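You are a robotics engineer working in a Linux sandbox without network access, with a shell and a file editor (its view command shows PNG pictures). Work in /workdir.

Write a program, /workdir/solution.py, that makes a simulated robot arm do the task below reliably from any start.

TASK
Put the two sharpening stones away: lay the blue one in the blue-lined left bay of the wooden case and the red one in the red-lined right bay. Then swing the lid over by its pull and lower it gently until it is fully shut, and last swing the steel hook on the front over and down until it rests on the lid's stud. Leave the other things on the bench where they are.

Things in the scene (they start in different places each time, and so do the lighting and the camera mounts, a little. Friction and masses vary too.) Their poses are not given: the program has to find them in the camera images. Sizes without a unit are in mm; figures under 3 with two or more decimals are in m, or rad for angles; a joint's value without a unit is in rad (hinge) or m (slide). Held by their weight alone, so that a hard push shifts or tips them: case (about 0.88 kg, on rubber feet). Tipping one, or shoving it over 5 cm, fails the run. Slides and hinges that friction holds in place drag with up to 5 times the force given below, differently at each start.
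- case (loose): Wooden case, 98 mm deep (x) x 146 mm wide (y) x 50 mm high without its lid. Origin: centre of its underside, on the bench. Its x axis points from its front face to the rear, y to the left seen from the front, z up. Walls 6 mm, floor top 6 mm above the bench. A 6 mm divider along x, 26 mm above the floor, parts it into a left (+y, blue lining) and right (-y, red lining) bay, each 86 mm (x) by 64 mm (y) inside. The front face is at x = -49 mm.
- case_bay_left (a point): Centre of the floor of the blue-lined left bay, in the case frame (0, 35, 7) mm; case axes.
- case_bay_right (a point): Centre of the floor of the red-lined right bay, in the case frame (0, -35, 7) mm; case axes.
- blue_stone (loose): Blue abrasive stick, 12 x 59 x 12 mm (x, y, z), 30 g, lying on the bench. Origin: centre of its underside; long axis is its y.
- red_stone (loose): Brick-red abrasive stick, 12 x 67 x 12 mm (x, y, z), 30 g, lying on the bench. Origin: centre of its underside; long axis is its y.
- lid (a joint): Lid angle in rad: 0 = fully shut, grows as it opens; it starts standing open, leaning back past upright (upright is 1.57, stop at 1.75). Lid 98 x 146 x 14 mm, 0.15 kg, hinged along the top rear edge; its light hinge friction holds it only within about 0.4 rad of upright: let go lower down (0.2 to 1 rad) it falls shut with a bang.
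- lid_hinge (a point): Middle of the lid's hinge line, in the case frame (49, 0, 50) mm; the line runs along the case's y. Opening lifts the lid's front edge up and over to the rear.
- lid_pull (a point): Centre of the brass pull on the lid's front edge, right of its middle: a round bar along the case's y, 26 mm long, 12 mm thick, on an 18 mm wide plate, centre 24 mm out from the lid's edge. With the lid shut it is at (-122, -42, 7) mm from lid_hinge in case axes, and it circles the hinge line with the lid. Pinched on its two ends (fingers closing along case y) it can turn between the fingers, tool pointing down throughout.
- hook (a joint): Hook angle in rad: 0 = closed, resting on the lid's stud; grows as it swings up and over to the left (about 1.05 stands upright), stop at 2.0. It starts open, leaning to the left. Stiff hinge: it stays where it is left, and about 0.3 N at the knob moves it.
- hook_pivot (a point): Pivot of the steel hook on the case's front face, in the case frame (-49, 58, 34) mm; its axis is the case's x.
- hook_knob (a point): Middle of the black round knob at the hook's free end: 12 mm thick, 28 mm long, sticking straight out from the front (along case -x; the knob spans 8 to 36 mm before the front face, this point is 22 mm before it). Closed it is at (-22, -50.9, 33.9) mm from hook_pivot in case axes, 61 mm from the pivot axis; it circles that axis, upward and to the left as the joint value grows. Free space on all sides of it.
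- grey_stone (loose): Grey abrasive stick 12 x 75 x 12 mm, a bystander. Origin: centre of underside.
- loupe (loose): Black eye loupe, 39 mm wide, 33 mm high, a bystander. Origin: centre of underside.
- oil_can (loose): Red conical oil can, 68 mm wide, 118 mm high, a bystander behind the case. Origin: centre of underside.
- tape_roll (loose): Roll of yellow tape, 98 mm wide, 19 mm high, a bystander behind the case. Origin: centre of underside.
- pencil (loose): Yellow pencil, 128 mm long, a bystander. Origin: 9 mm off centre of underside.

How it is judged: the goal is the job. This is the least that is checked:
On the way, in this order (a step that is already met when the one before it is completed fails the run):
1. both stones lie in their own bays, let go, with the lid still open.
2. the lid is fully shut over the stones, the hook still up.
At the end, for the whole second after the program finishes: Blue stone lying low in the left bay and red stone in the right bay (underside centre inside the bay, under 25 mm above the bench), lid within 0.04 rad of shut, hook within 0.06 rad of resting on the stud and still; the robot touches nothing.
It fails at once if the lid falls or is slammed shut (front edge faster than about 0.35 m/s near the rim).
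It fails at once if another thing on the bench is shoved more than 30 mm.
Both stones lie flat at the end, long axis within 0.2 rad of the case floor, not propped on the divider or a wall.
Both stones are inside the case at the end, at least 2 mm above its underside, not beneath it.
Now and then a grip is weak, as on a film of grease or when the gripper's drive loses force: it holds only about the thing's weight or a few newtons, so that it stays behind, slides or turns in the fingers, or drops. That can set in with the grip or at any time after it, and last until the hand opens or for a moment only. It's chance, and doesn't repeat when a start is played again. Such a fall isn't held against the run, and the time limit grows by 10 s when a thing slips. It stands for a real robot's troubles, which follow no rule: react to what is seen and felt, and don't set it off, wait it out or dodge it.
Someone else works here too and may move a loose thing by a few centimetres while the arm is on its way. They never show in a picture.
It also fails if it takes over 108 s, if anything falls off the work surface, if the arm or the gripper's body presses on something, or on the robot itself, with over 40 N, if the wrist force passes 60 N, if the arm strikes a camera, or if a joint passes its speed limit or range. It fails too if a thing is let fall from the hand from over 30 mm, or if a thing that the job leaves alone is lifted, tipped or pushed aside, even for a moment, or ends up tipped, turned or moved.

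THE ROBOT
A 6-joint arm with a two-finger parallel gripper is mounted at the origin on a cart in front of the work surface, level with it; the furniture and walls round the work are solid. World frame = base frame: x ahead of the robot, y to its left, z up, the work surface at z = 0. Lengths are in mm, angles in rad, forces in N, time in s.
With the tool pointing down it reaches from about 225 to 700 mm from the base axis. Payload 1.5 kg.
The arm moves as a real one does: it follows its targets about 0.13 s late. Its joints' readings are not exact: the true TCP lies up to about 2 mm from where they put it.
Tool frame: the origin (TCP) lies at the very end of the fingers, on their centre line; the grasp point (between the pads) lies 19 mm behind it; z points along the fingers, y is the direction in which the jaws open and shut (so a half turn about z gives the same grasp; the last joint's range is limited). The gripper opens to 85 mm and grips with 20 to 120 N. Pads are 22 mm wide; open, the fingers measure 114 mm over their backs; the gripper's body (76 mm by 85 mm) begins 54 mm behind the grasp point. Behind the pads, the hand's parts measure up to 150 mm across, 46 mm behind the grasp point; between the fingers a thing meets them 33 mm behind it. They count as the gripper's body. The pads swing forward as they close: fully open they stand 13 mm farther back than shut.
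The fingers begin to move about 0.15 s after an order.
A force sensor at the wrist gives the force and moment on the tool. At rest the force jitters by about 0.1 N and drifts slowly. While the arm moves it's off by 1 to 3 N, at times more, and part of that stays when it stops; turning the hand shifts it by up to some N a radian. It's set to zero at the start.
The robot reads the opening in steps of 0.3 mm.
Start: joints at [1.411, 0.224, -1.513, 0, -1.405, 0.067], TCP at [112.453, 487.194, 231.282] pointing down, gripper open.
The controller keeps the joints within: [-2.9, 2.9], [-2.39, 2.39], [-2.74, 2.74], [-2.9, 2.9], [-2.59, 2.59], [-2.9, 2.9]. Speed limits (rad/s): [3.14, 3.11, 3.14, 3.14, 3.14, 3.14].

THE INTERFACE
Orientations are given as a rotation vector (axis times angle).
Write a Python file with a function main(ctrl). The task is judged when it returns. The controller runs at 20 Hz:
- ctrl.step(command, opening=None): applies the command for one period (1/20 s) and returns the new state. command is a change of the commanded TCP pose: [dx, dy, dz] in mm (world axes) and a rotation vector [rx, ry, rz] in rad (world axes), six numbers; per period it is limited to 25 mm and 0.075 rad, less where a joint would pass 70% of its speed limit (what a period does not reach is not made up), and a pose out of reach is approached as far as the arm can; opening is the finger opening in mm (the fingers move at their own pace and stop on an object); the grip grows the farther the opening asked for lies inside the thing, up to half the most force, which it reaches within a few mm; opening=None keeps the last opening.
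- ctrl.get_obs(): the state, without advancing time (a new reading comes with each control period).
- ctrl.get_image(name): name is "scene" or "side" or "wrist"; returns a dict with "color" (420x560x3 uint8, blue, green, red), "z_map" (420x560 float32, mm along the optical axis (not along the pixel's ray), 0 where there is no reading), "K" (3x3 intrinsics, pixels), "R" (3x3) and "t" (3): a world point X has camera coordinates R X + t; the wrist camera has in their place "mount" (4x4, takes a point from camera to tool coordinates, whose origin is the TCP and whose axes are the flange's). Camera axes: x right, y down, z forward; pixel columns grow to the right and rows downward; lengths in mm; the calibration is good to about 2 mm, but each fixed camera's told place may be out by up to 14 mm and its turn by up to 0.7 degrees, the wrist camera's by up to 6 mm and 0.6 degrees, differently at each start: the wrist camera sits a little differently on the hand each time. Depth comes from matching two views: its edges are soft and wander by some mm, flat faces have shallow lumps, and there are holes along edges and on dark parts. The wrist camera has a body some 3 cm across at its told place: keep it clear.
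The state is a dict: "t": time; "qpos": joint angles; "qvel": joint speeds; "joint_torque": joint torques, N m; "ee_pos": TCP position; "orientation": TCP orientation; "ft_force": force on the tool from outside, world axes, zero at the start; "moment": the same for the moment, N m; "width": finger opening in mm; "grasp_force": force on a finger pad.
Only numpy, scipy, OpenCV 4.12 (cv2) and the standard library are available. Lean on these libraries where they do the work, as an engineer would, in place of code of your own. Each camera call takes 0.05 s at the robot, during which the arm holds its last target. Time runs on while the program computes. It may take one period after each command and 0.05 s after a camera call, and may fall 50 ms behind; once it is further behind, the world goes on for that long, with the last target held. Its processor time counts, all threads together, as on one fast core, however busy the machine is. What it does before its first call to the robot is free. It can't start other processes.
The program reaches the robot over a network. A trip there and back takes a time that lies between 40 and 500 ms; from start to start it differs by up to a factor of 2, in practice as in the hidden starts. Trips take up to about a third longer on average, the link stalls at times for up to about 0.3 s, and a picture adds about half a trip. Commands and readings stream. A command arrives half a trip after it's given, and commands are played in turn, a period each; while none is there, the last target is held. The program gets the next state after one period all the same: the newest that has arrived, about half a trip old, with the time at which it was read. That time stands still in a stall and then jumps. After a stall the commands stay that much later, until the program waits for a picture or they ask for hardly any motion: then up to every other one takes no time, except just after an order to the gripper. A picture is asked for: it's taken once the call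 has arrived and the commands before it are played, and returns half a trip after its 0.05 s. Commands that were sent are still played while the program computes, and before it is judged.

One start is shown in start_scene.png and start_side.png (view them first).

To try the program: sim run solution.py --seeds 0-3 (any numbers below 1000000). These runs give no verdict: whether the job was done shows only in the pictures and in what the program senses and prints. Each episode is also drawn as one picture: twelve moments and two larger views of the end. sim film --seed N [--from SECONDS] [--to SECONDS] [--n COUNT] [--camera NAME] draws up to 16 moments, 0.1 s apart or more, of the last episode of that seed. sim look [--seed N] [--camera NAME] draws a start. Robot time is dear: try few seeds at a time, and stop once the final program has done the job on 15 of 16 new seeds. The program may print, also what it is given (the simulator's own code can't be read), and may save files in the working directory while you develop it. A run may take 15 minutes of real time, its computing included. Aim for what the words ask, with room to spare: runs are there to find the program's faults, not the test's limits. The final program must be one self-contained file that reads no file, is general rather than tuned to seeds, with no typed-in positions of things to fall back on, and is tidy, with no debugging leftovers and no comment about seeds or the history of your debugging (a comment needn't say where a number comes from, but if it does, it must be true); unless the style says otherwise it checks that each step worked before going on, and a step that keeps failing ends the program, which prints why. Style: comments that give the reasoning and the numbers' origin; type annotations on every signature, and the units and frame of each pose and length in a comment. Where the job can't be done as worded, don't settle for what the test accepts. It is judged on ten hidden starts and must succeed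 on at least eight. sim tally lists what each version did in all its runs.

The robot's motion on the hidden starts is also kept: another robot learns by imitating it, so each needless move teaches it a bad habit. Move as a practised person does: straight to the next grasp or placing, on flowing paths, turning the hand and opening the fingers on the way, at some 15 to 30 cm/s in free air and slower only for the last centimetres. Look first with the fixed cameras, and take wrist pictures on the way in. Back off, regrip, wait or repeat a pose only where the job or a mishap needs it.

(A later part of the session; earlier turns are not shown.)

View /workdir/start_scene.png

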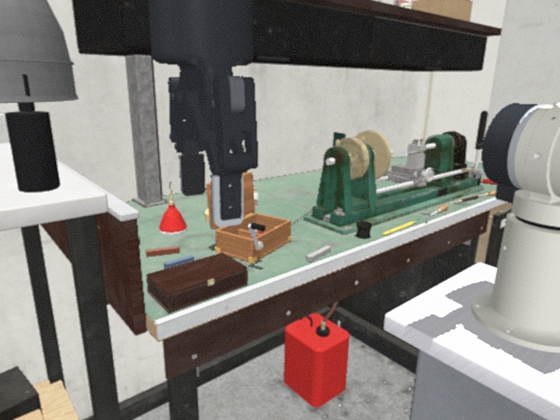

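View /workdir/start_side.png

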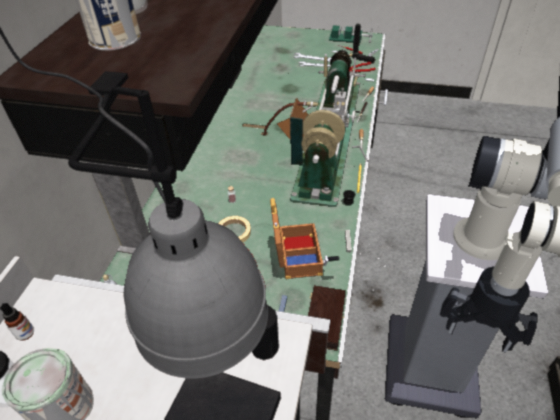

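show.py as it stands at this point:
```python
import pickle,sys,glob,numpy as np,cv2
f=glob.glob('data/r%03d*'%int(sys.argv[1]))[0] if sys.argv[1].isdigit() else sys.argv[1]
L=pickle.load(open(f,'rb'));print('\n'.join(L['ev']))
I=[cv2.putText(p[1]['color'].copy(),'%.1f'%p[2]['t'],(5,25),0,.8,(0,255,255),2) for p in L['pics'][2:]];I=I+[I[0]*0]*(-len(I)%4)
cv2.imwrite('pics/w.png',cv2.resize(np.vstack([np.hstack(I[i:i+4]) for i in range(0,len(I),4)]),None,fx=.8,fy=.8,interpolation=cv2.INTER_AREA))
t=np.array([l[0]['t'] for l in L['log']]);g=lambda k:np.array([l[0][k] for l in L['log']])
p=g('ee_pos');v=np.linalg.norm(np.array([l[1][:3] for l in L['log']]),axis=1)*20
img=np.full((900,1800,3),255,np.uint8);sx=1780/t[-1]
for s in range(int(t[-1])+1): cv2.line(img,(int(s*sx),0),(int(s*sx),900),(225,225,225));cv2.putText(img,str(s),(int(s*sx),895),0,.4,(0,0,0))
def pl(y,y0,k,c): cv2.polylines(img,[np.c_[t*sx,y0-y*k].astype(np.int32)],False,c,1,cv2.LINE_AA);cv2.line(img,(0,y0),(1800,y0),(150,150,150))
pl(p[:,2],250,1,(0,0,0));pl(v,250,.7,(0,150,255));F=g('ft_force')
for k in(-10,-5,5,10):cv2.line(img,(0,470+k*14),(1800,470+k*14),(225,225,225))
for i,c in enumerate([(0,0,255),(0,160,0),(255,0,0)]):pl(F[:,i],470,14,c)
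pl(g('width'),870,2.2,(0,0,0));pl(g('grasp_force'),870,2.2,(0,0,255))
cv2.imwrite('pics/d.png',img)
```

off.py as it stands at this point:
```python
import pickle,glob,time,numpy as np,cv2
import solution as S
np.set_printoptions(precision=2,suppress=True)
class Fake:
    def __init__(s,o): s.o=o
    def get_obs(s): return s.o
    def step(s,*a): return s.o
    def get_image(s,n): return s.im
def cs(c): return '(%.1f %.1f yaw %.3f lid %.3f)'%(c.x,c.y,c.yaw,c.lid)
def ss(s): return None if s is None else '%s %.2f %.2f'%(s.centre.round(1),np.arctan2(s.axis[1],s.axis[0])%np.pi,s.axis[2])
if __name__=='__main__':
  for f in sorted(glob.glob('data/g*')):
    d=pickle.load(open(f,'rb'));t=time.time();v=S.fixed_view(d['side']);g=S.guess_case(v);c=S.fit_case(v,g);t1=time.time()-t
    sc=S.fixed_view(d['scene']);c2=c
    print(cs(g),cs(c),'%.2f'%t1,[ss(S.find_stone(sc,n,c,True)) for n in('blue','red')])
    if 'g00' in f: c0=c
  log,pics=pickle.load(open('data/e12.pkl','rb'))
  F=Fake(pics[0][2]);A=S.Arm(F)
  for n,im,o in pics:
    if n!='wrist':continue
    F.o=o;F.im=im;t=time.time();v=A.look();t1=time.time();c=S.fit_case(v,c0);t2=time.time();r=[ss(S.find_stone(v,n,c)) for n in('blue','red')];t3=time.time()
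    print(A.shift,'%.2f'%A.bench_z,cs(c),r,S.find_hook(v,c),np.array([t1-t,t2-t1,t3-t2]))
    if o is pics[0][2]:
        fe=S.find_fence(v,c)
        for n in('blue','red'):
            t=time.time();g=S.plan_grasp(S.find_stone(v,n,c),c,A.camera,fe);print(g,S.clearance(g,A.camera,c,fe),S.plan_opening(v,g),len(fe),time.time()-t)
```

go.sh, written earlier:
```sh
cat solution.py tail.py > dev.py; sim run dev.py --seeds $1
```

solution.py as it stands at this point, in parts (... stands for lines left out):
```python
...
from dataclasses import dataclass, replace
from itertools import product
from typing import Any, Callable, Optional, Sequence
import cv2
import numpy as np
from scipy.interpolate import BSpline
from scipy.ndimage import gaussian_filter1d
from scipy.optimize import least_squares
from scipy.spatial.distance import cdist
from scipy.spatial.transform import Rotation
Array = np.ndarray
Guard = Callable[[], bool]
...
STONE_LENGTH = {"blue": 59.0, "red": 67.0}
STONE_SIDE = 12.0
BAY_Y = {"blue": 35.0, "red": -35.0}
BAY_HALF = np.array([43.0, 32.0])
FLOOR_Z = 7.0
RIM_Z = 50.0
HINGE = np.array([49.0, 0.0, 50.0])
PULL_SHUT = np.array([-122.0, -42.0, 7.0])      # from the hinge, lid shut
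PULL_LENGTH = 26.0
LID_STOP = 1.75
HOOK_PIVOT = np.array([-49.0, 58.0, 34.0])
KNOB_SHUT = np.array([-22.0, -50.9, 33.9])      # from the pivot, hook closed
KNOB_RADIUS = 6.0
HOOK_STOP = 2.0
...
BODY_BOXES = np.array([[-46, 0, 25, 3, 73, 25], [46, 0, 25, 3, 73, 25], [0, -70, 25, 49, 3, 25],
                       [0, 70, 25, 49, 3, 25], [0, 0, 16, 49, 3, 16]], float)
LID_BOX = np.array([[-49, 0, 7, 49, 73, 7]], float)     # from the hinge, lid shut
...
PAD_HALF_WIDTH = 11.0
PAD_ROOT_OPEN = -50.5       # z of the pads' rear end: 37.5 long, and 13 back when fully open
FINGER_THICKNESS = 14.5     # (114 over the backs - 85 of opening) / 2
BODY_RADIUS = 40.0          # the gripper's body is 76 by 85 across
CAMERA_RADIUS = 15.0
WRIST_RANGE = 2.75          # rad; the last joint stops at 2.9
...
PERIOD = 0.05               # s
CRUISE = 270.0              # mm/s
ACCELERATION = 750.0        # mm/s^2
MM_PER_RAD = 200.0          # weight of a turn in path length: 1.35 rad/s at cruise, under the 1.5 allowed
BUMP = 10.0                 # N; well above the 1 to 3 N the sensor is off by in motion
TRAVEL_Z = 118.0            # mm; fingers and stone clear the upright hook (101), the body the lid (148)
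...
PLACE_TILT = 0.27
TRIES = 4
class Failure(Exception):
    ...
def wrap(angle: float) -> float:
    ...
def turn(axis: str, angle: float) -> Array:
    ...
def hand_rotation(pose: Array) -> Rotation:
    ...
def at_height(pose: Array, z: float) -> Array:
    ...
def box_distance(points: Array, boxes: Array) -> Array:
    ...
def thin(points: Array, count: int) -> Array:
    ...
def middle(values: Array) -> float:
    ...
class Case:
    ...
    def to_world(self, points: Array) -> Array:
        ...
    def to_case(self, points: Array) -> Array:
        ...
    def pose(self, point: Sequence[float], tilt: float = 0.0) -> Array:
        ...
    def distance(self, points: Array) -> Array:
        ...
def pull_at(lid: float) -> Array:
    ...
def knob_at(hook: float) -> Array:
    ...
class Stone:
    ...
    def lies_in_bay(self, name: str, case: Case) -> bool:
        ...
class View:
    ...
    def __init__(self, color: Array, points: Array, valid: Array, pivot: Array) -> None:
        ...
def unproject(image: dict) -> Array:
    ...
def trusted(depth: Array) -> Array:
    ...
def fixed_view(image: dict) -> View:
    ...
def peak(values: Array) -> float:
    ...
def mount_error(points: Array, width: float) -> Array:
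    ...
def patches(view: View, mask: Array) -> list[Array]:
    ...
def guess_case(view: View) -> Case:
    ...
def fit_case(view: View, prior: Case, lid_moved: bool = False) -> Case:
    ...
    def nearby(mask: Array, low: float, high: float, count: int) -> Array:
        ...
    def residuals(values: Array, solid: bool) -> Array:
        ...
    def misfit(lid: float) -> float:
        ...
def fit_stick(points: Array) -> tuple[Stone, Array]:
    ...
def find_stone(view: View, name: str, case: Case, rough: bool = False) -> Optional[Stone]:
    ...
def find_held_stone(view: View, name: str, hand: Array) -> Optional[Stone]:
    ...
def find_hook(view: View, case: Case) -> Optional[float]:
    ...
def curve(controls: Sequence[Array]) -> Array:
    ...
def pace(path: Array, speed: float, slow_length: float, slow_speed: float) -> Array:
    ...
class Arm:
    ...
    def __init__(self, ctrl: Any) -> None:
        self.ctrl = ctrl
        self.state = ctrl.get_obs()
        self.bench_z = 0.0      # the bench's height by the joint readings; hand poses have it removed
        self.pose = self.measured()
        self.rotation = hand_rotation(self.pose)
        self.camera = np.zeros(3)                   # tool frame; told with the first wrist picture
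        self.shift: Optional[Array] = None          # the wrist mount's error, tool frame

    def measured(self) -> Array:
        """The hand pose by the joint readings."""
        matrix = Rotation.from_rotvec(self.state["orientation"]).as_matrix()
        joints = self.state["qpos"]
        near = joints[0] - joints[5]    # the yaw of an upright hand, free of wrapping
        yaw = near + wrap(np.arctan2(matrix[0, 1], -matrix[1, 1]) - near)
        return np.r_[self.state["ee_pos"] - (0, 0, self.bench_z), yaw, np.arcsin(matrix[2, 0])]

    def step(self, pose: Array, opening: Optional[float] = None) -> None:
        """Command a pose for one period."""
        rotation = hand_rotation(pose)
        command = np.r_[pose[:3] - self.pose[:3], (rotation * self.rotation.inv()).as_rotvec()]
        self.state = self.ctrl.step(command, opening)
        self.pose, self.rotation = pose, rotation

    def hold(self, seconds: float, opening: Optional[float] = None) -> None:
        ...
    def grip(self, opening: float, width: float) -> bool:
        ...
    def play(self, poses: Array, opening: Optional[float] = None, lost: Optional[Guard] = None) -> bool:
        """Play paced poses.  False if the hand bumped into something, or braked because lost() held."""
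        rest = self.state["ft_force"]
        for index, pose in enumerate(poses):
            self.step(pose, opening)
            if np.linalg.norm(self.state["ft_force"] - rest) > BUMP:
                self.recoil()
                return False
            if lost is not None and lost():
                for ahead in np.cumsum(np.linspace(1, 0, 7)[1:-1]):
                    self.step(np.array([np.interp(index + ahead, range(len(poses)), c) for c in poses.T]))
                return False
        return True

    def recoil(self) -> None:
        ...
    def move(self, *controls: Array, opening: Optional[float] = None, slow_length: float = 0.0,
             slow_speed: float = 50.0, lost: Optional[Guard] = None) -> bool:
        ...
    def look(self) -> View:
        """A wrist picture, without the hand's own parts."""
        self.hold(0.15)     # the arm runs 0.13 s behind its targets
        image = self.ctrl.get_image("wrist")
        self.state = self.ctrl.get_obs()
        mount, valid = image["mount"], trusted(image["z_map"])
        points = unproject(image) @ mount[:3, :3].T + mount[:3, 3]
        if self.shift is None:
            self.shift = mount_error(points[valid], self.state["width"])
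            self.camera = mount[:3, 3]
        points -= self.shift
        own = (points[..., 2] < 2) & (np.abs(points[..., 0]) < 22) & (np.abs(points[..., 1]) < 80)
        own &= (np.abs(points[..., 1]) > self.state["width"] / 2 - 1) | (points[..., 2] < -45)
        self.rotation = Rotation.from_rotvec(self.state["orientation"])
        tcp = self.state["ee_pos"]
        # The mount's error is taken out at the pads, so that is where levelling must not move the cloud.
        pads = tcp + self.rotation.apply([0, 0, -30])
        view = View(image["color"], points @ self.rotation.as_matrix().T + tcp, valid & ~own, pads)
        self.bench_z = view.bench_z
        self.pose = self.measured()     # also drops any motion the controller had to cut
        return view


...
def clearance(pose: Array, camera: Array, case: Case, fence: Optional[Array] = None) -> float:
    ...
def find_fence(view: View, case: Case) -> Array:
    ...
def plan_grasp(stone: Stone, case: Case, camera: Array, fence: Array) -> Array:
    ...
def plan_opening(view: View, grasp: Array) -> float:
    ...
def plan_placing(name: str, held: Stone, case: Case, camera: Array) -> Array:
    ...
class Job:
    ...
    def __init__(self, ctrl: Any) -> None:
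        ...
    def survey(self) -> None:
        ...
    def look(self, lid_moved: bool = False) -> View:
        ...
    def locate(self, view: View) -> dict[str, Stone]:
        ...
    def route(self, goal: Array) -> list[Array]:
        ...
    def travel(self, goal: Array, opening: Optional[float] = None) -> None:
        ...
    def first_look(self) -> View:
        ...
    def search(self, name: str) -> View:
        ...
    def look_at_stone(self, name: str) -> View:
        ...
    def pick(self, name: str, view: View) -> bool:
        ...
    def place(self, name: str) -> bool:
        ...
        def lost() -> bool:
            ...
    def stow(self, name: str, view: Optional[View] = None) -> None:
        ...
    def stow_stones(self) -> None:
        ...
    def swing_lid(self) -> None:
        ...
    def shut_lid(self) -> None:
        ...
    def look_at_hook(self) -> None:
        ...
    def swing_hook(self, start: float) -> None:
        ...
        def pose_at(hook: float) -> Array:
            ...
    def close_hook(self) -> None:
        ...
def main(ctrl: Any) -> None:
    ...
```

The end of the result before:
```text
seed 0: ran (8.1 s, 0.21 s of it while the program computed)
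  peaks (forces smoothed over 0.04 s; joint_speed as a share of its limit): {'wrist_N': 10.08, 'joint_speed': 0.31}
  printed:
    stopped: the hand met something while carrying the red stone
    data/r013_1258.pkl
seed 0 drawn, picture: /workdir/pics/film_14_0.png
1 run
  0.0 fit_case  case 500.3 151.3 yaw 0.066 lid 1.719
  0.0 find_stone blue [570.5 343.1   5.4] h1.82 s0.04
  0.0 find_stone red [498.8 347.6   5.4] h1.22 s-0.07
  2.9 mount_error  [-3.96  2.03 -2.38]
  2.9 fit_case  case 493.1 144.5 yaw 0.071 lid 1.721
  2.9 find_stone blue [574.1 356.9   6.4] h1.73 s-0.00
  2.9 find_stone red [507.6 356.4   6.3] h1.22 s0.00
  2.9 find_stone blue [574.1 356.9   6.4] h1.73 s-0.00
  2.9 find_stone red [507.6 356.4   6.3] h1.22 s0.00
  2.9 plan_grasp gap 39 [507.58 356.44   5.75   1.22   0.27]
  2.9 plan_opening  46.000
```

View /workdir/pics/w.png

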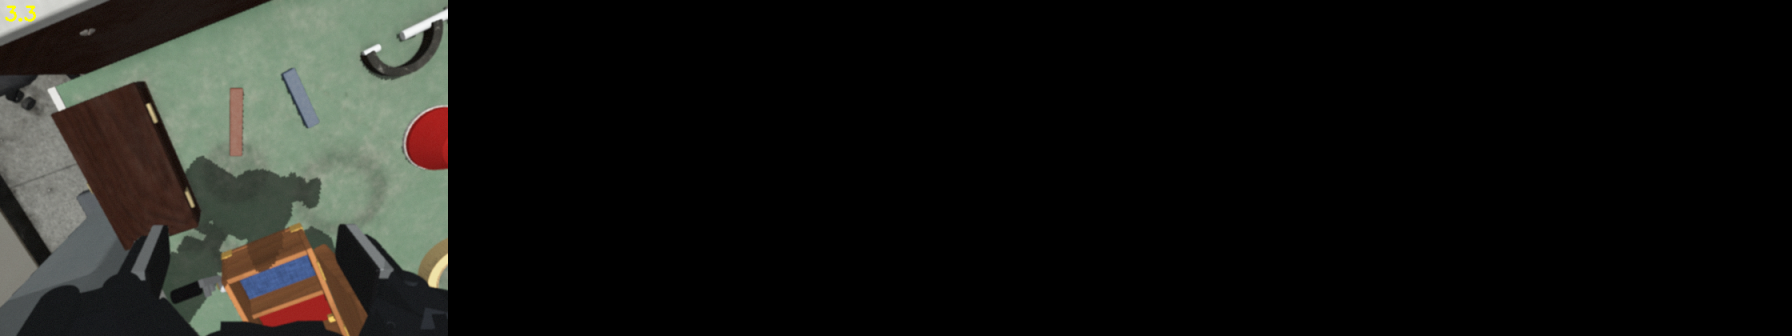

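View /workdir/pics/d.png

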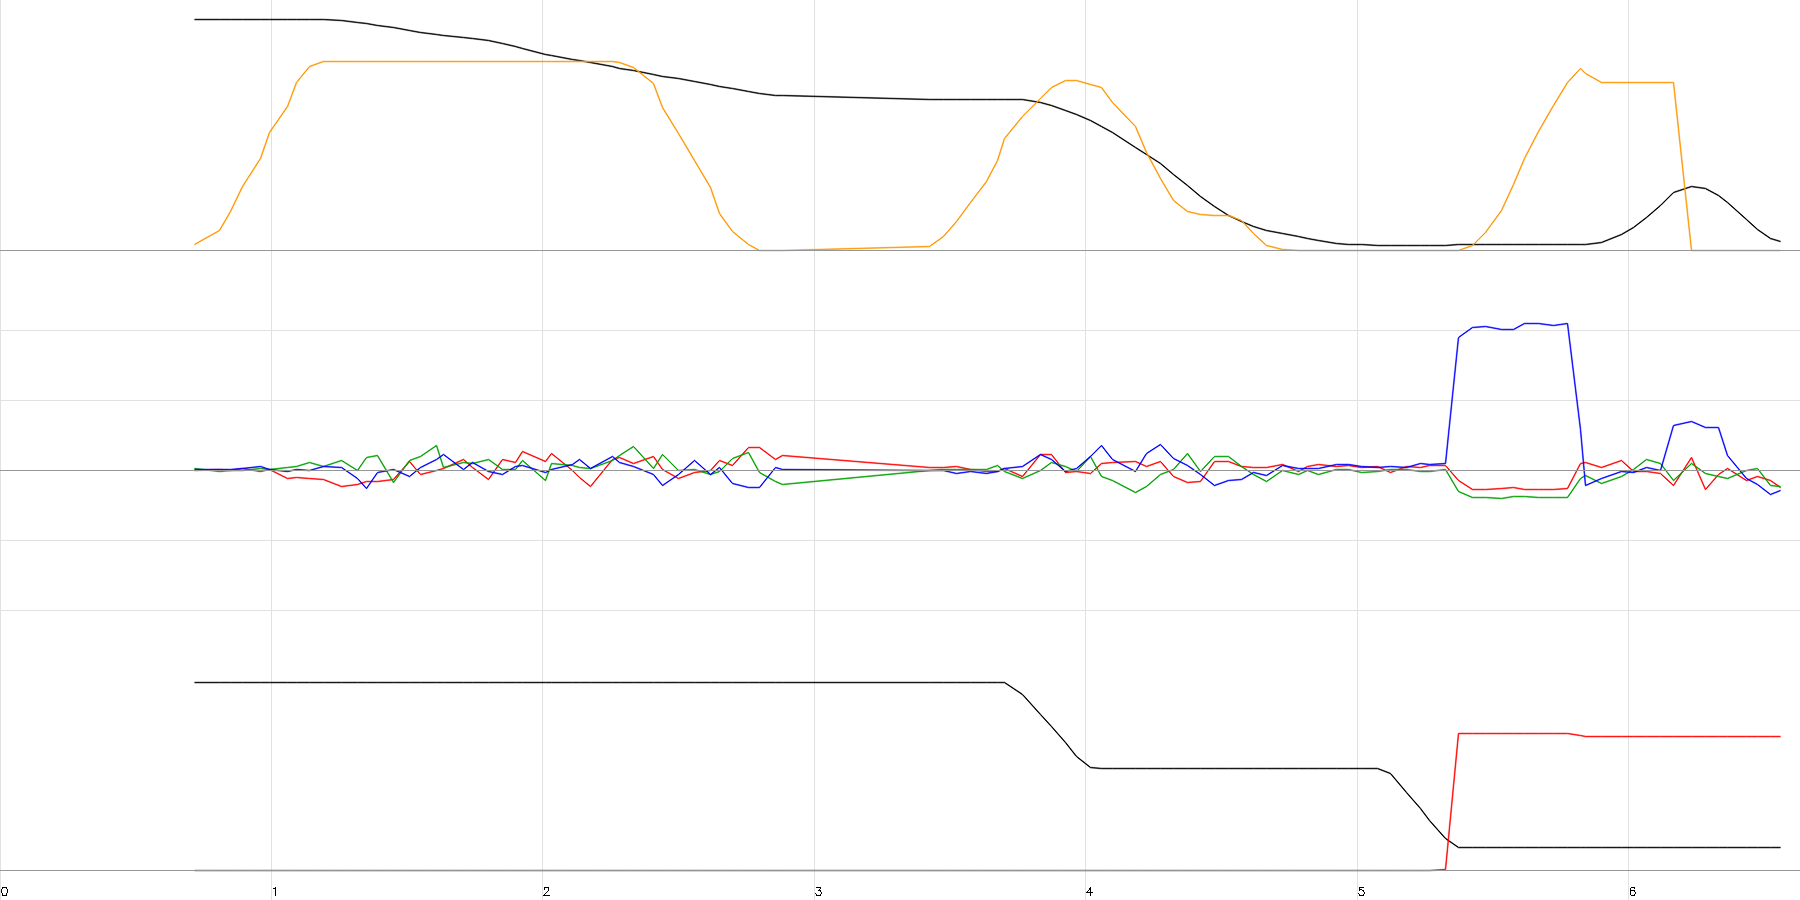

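```bash
cd /workdir; python3 - <<'E'
s=open('solution.py').read()
s=s.replace('''        rest = self.state["ft_force"]
        for index, pose in enumerate(poses):
            self.step(pose, opening)
            if np.linalg.norm(self.state["ft_force"] - rest) > BUMP:
''','''        limit = BUMP + np.linalg.norm(self.force())     # a fresh grip presses its thing down until lifted
        for index, pose in enumerate(poses):
            self.step(pose, opening)
            if np.linalg.norm(self.force()) > limit:
''')
s=s.replace('''    def step(self, pose''','''    def force(self) -> Array:
        """Force on the hand (N, world axes) since it last stood in free air."""
        return self.state["ft_force"] - self.free_force

    def step(self, pose''')
s=s.replace('''        self.camera = np.zeros(3) ''','''        self.free_force = self.state["ft_force"]
        self.camera = np.zeros(3) ''')
s=s.replace('''        mount, valid =''','''        self.free_force = self.state["ft_force"]
        mount, valid =''')
open('solution.py','w').write(s)
E
sh go.sh 0; python3 show.py 14
```

View /workdir/pics/w.png

View /workdir/pics/d.png

```text
seed 0: ran (40.03 s, 1.67 s of it while the program computed)
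  peaks (forces smoothed over 0.04 s; joint_speed as a share of its limit): {'wrist_N': 22.87, 'joint_speed': 0.43}
  printed:
    the hook is not down yet
    the hook is not down yet
    done: stones in their bays, lid shut, hook closed
    data/r014_1309.pkl
seed 0 drawn, picture: /workdir/pics/film_15_0.png
1 run
  0.0 fit_case  case 500.3 151.3 yaw 0.066 lid 1.719
  0.0 find_stone blue [572.2 342.1   4.3] h1.79 s0.02
  0.0 find_stone red [502.8 347.    5.2] h1.19 s-0.07
  3.0 mount_error  [-3.99  2.1  -2.58]
  3.0 fit_case  case 493.1 144.7 yaw 0.069 lid 1.515
  3.0 find_stone blue [574.  356.9   6.4] h1.73 s-0.00
  3.0 find_stone red [507.6 356.5   6.4] h1.21 s-0.00
  3.0 find_stone blue [574.  356.9   6.4] h1.73 s-0.00
  3.0 find_stone red [507.6 356.5   6.4] h1.21 s-0.00
  3.0 plan_grasp gap 39 [507.62 356.52   5.88   1.21   0.27]
  3.0 plan_opening  46.000
  7.8 fit_case  case 493.2 145.2 yaw 0.071 lid 1.720
  7.8 find_held_stone red [-0.8 -0.  -0.9] h0.00 s0.27
  7.8 plan_placing gap 15 [496.71 110.35  12.85   0.07   0.27]
  9.6 plan_grasp gap 43 [573.98 356.91   5.81   1.73   0.27]
 12.3 fit_case  case 493.2 145.2 yaw 0.071 lid 1.720
 12.3 find_stone blue [574.6 358.    6.4] h1.73 s-0.01
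 12.3 find_stone red None
 12.3 plan_grasp gap 42 [574.58 358.02   5.83   1.73   0.27]
 12.3 plan_opening  46.000
 16.9 fit_case  case 493.2 143.5 yaw 0.072 lid 1.719
 16.9 find_held_stone blue [-1.3 -0.  -0.5] h0.00 s0.27
 16.9 plan_placing gap 20 [492.11 178.51  13.36   0.07   0.27]
 20.2 fit_case  case 493.5 144.5 yaw 0.072 lid 1.725
 20.2 find_hook  1.709
 20.2 find_stone blue [492.7 178.3  12.8] h0.08 s0.00
 20.2 find_stone red [498.3 108.9  12.9] h0.09 s0.01
 26.6 fit_case  case 498.2 147.7 yaw 0.086 lid 0.018
 26.6 find_hook  1.662
 30.8 fit_case  case 497.1 148.8 yaw 0.088 lid 0.017
 30.8 find_hook  1.531
 34.7 fit_case  case 498.7 141.3 yaw 0.087 lid 0.019
 34.7 find_hook  0.149
 38.0 fit_case  case 498.3 149.3 yaw 0.076 lid 0.019
 38.0 find_hook  0.023
```

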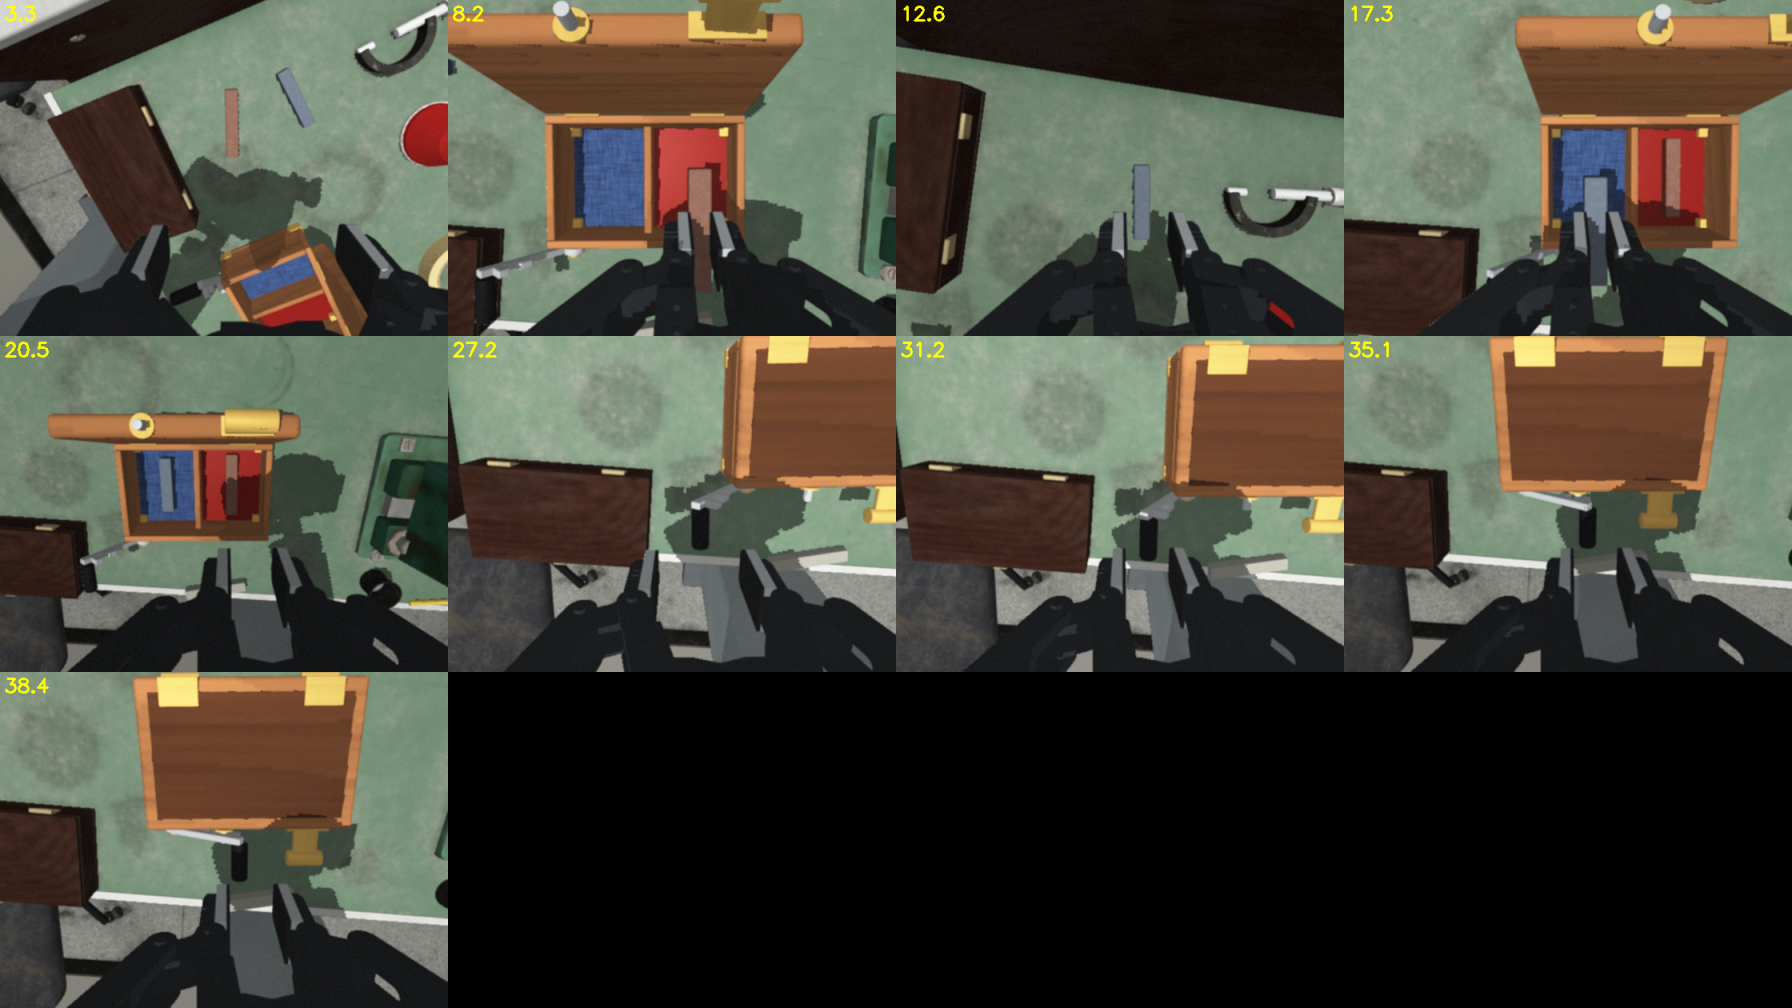

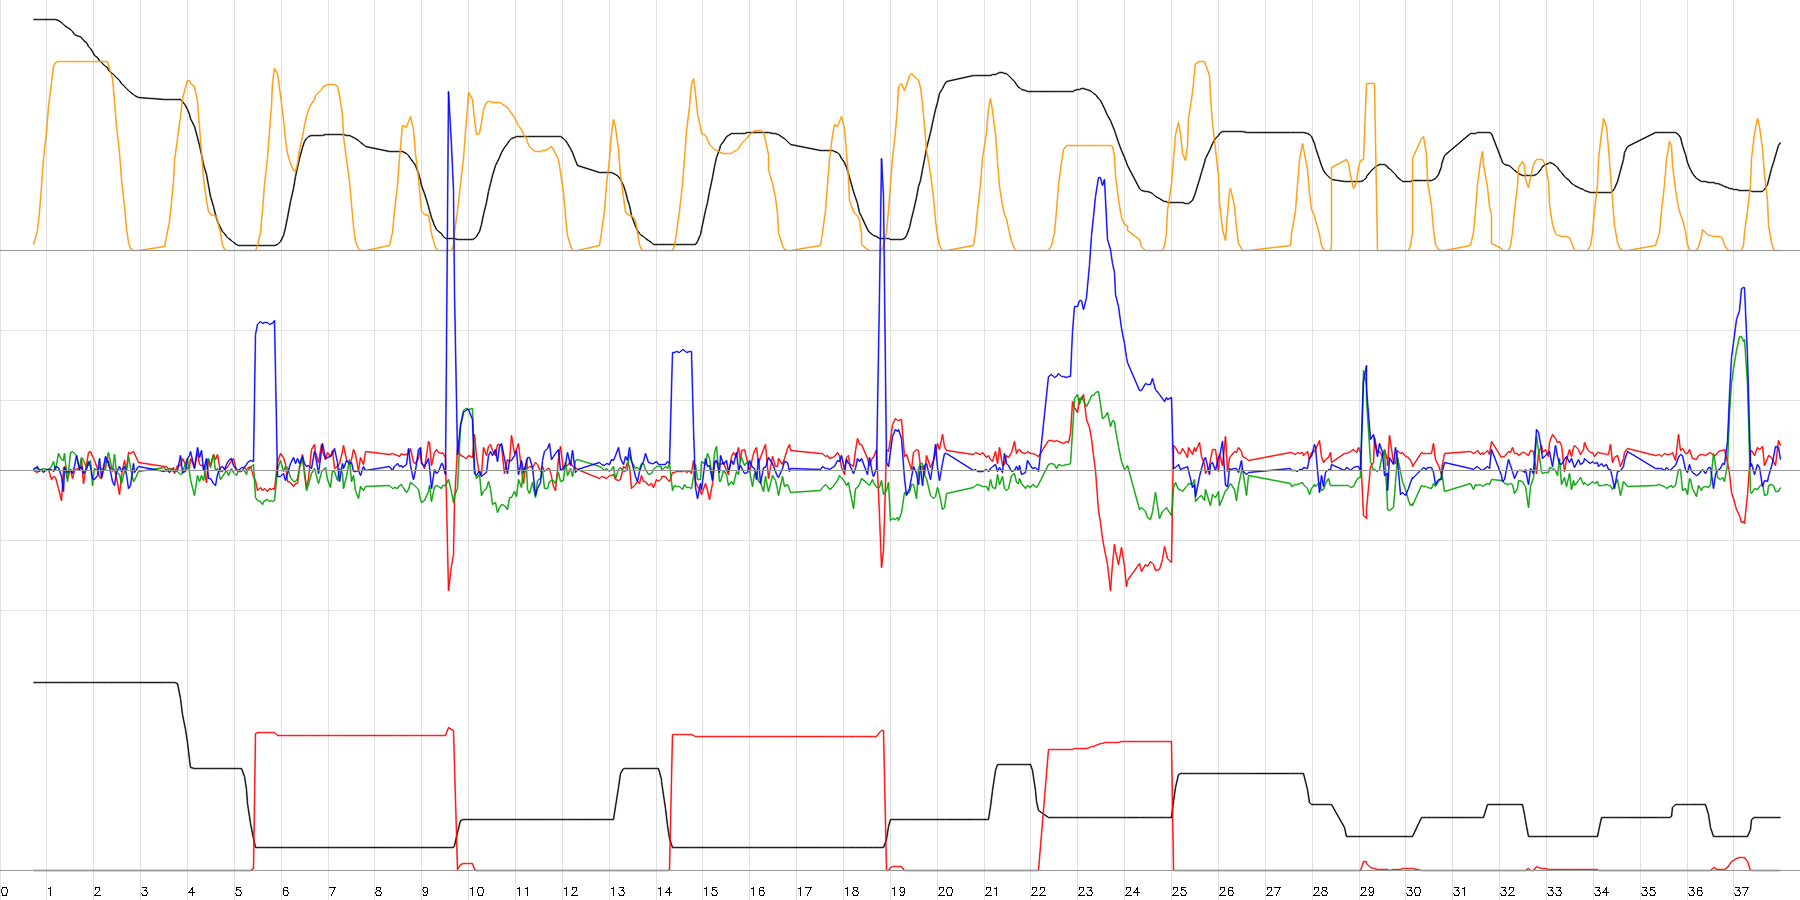

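```bash
cd /workdir; cat > m6.py <<'E'
from off import *
L=pickle.load(open(glob.glob('data/r014*')[0],'rb'));pics=L['pics'][2:]
F=Fake(pics[0][2]);A=S.Arm(F);c=S.Case(493.4,144.6,.071,0);out=[]
for i,(n,im,o) in enumerate(pics):
    F.o=o;F.im=im;v=A.look()
    if i not in(5,8):continue
    P=c.to_case(v.points);img=np.full((700,1700,3),255,np.uint8)
    m=v.valid&(abs(P[...,1]-10)<12)&(abs(P[...,0])<100)
    for q,k in zip(P[m],im['color'][m]):cv2.circle(img,(int(500+q[0]*5),int(600-q[2]*5)),0,k.tolist())
    m=v.valid&(abs(P[...,0])<15)&(abs(P[...,1])<100)
    for q,k in zip(P[m],im['color'][m]):cv2.circle(img,(int(1250-q[1]*5),int(600-q[2]*5)),0,k.tolist())
    cv2.rectangle(img,(500-245,600),(500+245,600-320),(255,0,0));cv2.rectangle(img,(1250-365,600),(1250+365,600-320),(255,0,0))
    out.append(img[170:620]);m=v.valid&(abs(P[...,0])<35)&(abs(P[...,1])<55)&(P[...,2]>55)
    print(np.linalg.lstsq(np.c_[P[m][:,:2],np.ones(m.sum())],P[m][:,2])[0]*[100,100,1],A.bench_z)
cv2.imwrite('pics/d.png',np.vstack(out))
log=L['log'];t=np.array([l[0]['t'] for l in log]);p=np.array([l[0]['ee_pos'] for l in log]);cm=np.cumsum([l[1][:3] for l in log],0)+p[0]
for k in np.where(((t>9.2)&(t<10))|((t>22)&(t<25.1)))[0]:
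    q=c.to_case(p[k]+[0,0,1])-S.HINGE;print(round(t[k],2),p[k],cm[k],'r %.2f'%np.hypot(q[0],q[2]+11),log[k][0]['ft_force'],log[k][0]['width'],round(log[k][0]['grasp_force']))
E
python3 m6.py
```

View /workdir/pics/d.png

```text
[-0.01  0.06 65.23] -0.6065437658128019
[ 0.08  0.09 65.31] -0.42657029394899837
9.21 [498.17 110.21  32.42] [496.3  109.47   9.1 ] r 47.02 [ 0.32 -2.27 -1.34] 10.32 61
9.28 [497.49 110.    24.84] [496.3  109.47   8.74] r 49.17 [ 1.26 -1.21  0.  ] 10.32 61
9.32 [497.21 109.92  20.92] [496.3  109.47   8.69] r 50.63 [ 1.46 -1.09 -0.27] 10.32 61
9.37 [497.17 109.92  18.46] [496.3  109.47   8.69] r 51.55 [ 1.22 -1.21 -0.08] 10.32 61
9.42 [497.23 109.95  16.01] [496.3  109.47   8.69] r 52.47 [ 1.17 -1.29  0.44] 10.32 61
9.45 [497.24 109.96  14.51] [496.3  109.47   8.69] r 53.11 [ 1.24 -1.11  0.48] 10.32 61
9.52 [497.04 109.91  11.89] [496.3  109.47   8.69] r 54.49 [ 0.92 -1.13 -0.29] 10.32 61
9.57 [497.17 109.87  11.03] [496.3  109.47   8.69] r 54.80 [-8.63 -0.68 27.02] 10.32 65
9.62 [497.38 109.86  11.06] [496.3  109.47   8.69] r 54.60 [-6.82 -1.54 23.16] 10.32 64
9.68 [497.56 109.88  11.09] [496.3  109.47   8.99] r 54.43 [-6.02 -2.34 19.99] 10.32 64
9.71 [497.65 109.91  11.07] [496.3  109.47  10.22] r 54.36 [-2.23 -1.81 12.75] 11.008000000000001 48
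9.76 [497.76 110.    10.77] [496.3  109.47  13.05] r 54.41 [ 1.6  -1.34  1.14] 17.2 0
9.82 [497.95 110.21  10.41] [496.3  109.47  17.73] r 54.41 [1.03 3.17 3.2 ] 22.704 2
9.88 [497.93 110.22  10.3 ] [496.3  109.47  24.29] r 54.48 [0.95 4.28 4.12] 23.048000000000002 3
9.93 [497.93 110.22  10.3 ] [496.3  109.47  32.72] r 54.49 [0.8  4.42 4.23] 23.048000000000002 3
9.98 [497.92 110.22  10.29] [496.3  109.47  42.92] r 54.50 [0.87 4.36 4.35] 23.048000000000002 3
22.02 [571.44 107.94 158.87] [571.79 107.7  157.42] r 123.69 [ 1.17 -1.03  0.08] 45.408 0
22.09 [571.65 107.99 158.81] [571.79 107.7  157.42] r 123.68 [ 1.14 -1.15  0.2 ] 36.12 0
22.12 [571.73 108.01 158.76] [571.79 107.7  157.42] r 123.64 [ 1.07 -1.26  0.14] 30.96 0
22.15 [571.77 108.02 158.71] [571.79 107.7  157.42] r 123.60 [ 0.95 -1.   -0.11] 27.176000000000002 0
22.15 [571.77 108.02 158.71] [571.79 107.7  157.42] r 123.60 [ 0.95 -1.   -0.11] 27.176000000000002 0
22.15 [571.77 108.02 158.71] [571.79 107.7  157.42] r 123.60 [ 0.95 -1.   -0.11] 27.176000000000002 0
22.15 [571.77 108.02 158.71] [571.79 107.7  157.42] r 123.60 [ 0.95 -1.   -0.11] 27.176000000000002 0
22.38 [572.2  108.26 158.8 ] [571.79 107.7  157.42] r 123.79 [2.14 0.4  6.68] 24.080000000000002 55
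22.43 [572.2  108.26 158.8 ] [571.48 107.68 157.49] r 123.79 [2.12 0.47 6.84] 24.080000000000002 55
22.49 [572.2  108.26 158.81] [570.28 107.59 157.73] r 123.79 [2.02 0.38 6.59] 24.080000000000002 55
22.54 [572.21 108.26 158.81] [567.51 107.39 158.22] r 123.80 [2.09 0.13 6.65] 24.080000000000002 55
22.59 [572.21 108.27 158.8 ] [562.92 107.06 158.91] r 123.78 [2.05 0.37 6.88] 24.080000000000002 55
22.64 [572.21 108.26 158.81] [556.7  106.62 159.57] r 123.80 [1.95 0.33 6.68] 24.080000000000002 55
22.69 [572.21 108.26 158.8 ] [549.52 106.1  159.96] r 123.79 [1.92 0.36 6.68] 24.080000000000002 55
22.75 [572.21 108.26 158.8 ] [542.07 105.56 159.93] r 123.79 [2.06 0.43 6.59] 24.080000000000002 55
22.8 [572.21 108.26 158.81] [534.61 105.03 159.45] r 123.80 [1.98 0.43 6.66] 24.080000000000002 55
22.83 [572.34 108.28 158.79] [527.2  104.49 158.5 ] r 123.80 [2.6  0.44 6.66] 24.080000000000002 55
22.89 [571.48 108.11 158.91] [519.86 103.96 157.11] r 123.73 [4.91 2.76 9.86] 24.080000000000002 55
22.92 [569.77 107.81 159.2 ] [512.62 103.44 155.27] r 123.66 [ 4.43  5.09 11.71] 24.080000000000002 55
22.99 [563.84 106.77 160.24] [505.51 102.93 152.98] r 123.64 [ 4.13  5.4  11.71] 24.080000000000002 55
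23.04 [557.8  105.97 160.99] [498.55 102.43 150.26] r 123.63 [ 5.08  4.71 12.12] 24.080000000000002 55
23.08 [552.25 105.47 161.39] [491.77 101.94 147.12] r 123.58 [ 5.01  5.26 12.07] 24.080000000000002 55
23.12 [547.55 105.1  161.47] [485.19 101.46 143.57] r 123.49 [ 5.42  4.94 11.48] 24.080000000000002 55
23.19 [536.39 104.25 160.9 ] [478.84 101.01 139.62] r 123.22 [ 3.59  4.53 12.32] 24.080000000000002 55
23.24 [528.97 103.74 159.94] [472.75 100.57 135.29] r 123.04 [ 3.02  4.93 14.69] 24.080000000000002 56
23.29 [521.59 103.26 158.51] [466.93 100.15 130.59] r 122.84 [ 2.25  5.33 16.72] 24.080000000000002 56
23.34 [514.29 102.8  156.63] [461.41  99.75 125.54] r 122.65 [ 1.06  5.31 18.11] 24.080000000000002 56
23.38 [509.48 102.51 155.13] [456.22  99.38 120.16] r 122.52 [-0.06  5.52 19.51] 24.080000000000002 57
23.44 [499.92 101.88 151.46] [451.36  99.03 114.47] r 122.25 [-2.88  5.59 20.9 ] 24.080000000000002 57
23.48 [495.19 101.64 149.28] [446.85  98.7  108.49] r 122.11 [-3.78  4.68 20.88] 24.080000000000002 57
23.52 [488.21 101.14 145.57] [442.72  98.4  102.25] r 121.86 [-4.86  3.66 20.32] 24.080000000000002 58
23.58 [481.35 100.52 141.33] [438.98  98.14  95.77] r 121.62 [-5.68  3.75 20.75] 24.080000000000002 58
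23.64 [472.95  99.84 134.91] [435.65  97.9   89.07] r 121.07 [-6.78  4.1  16.45] 24.080000000000002 58
23.69 [467.04  99.37 129.61] [432.73  97.68  82.18] r 120.65 [-8.6   3.12 15.75] 24.080000000000002 58
23.73 [462.34  99.   124.97] [430.27  97.51  75.25] r 120.37 [-6.71  3.52 14.76] 24.080000000000002 58
23.78 [457.04  98.55 119.16] [428.36  97.37  68.79] r 120.11 [-5.33  3.43 14.12] 24.080000000000002 58
23.81 [454.5   98.32 116.17] [427.08  97.28  63.61] r 120.02 [-5.86  2.92 12.51] 24.080000000000002 58
23.88 [448.22  97.73 107.87] [426.34  97.22  60.06] r 119.86 [-6.74  1.69 11.67] 24.080000000000002 58
23.94 [442.67  97.2   99.16] [425.93  97.2   57.76] r 119.76 [-5.56  0.64 10.11] 24.080000000000002 58
23.99 [439.06  96.83  92.63] [425.65  97.17  55.94] r 119.78 [-6.91  0.05  9.03] 24.080000000000002 58
24.03 [436.52  96.59  87.63] [425.4   97.16  54.21] r 119.89 [-8.33  0.16  8.01] 24.080000000000002 58
24.06 [435.25  96.5   84.83] [425.18  97.14  52.47] r 119.93 [-7.91  0.33  7.69] 24.080000000000002 58
24.06 [435.25  96.5   84.83] [424.99  97.13  50.73] r 119.93 [-7.91  0.33  7.69] 24.080000000000002 58
24.06 [435.25  96.5   84.83] [424.82  97.11  49.  ] r 119.93 [-7.91  0.33  7.69] 24.080000000000002 58
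24.06 [435.25  96.5   84.83] [424.68  97.1   47.33] r 119.93 [-7.91  0.33  7.69] 24.080000000000002 58
24.06 [435.25  96.5   84.83] [424.57  97.1   45.96] r 119.93 [-7.91  0.33  7.69] 24.080000000000002 58
24.31 [427.68  95.52  61.43] [424.52  97.09  45.18] r 120.34 [-6.69 -2.8   5.69] 24.080000000000002 58
24.36 [427.34  95.43  59.75] [424.51  97.09  44.95] r 120.36 [-7.25 -2.67  5.69] 24.080000000000002 58
24.43 [427.37  95.43  58.93] [424.51  97.09  44.95] r 120.19 [-6.75 -2.97  6.17] 24.080000000000002 58
24.48 [427.59  95.48  58.66] [424.51  97.09  44.95] r 119.92 [-6.91 -3.41  6.12] 24.080000000000002 58
24.55 [427.7   95.51  57.45] [424.51  97.09  44.95] r 119.61 [-6.5  -3.57  6.11] 24.080000000000002 58
24.59 [427.52  95.47  56.21] [424.51  97.09  44.95] r 119.59 [-6.68 -2.98  6.55] 24.080000000000002 58
24.62 [427.32  95.42  55.07] [424.51  97.09  44.95] r 119.63 [-6.73 -2.53  6.22] 24.080000000000002 58
24.66 [427.15  95.38  53.89] [424.51  97.09  44.95] r 119.64 [-7.2  -1.58  5.76] 24.080000000000002 58
24.73 [426.92  95.27  51.3 ] [424.51  97.09  44.95] r 119.56 [-7.12 -3.47  5.42] 24.080000000000002 58
24.8 [426.71  95.2   49.4 ] [424.51  97.09  44.95] r 119.57 [-6.4  -2.98  5.08] 24.080000000000002 58
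24.84 [426.63  95.19  48.6 ] [424.51  97.09  45.25] r 119.58 [-5.47 -2.82  4.86] 24.080000000000002 58
24.88 [426.58  95.17  48.11] [424.51  97.09  46.48] r 119.58 [-6.06 -2.7   5.17] 24.080000000000002 58
24.92 [426.57  95.16  47.91] [424.51  97.09  49.3 ] r 119.58 [-6.3  -2.84  5.04] 24.080000000000002 58
24.99 [426.58  95.17  47.79] [424.51  97.09  53.99] r 119.56 [-6.59 -3.26  5.18] 24.080000000000002 58
25.05 [427.76  95.55  47.81] [424.51  97.09  60.54] r 118.36 [ 1.75 -1.23  0.09] 31.304 0
25.09 [428.3   95.95  47.82] [424.51  97.09  68.79] r 117.79 [ 1.64 -0.86  0.16] 37.496 0
```

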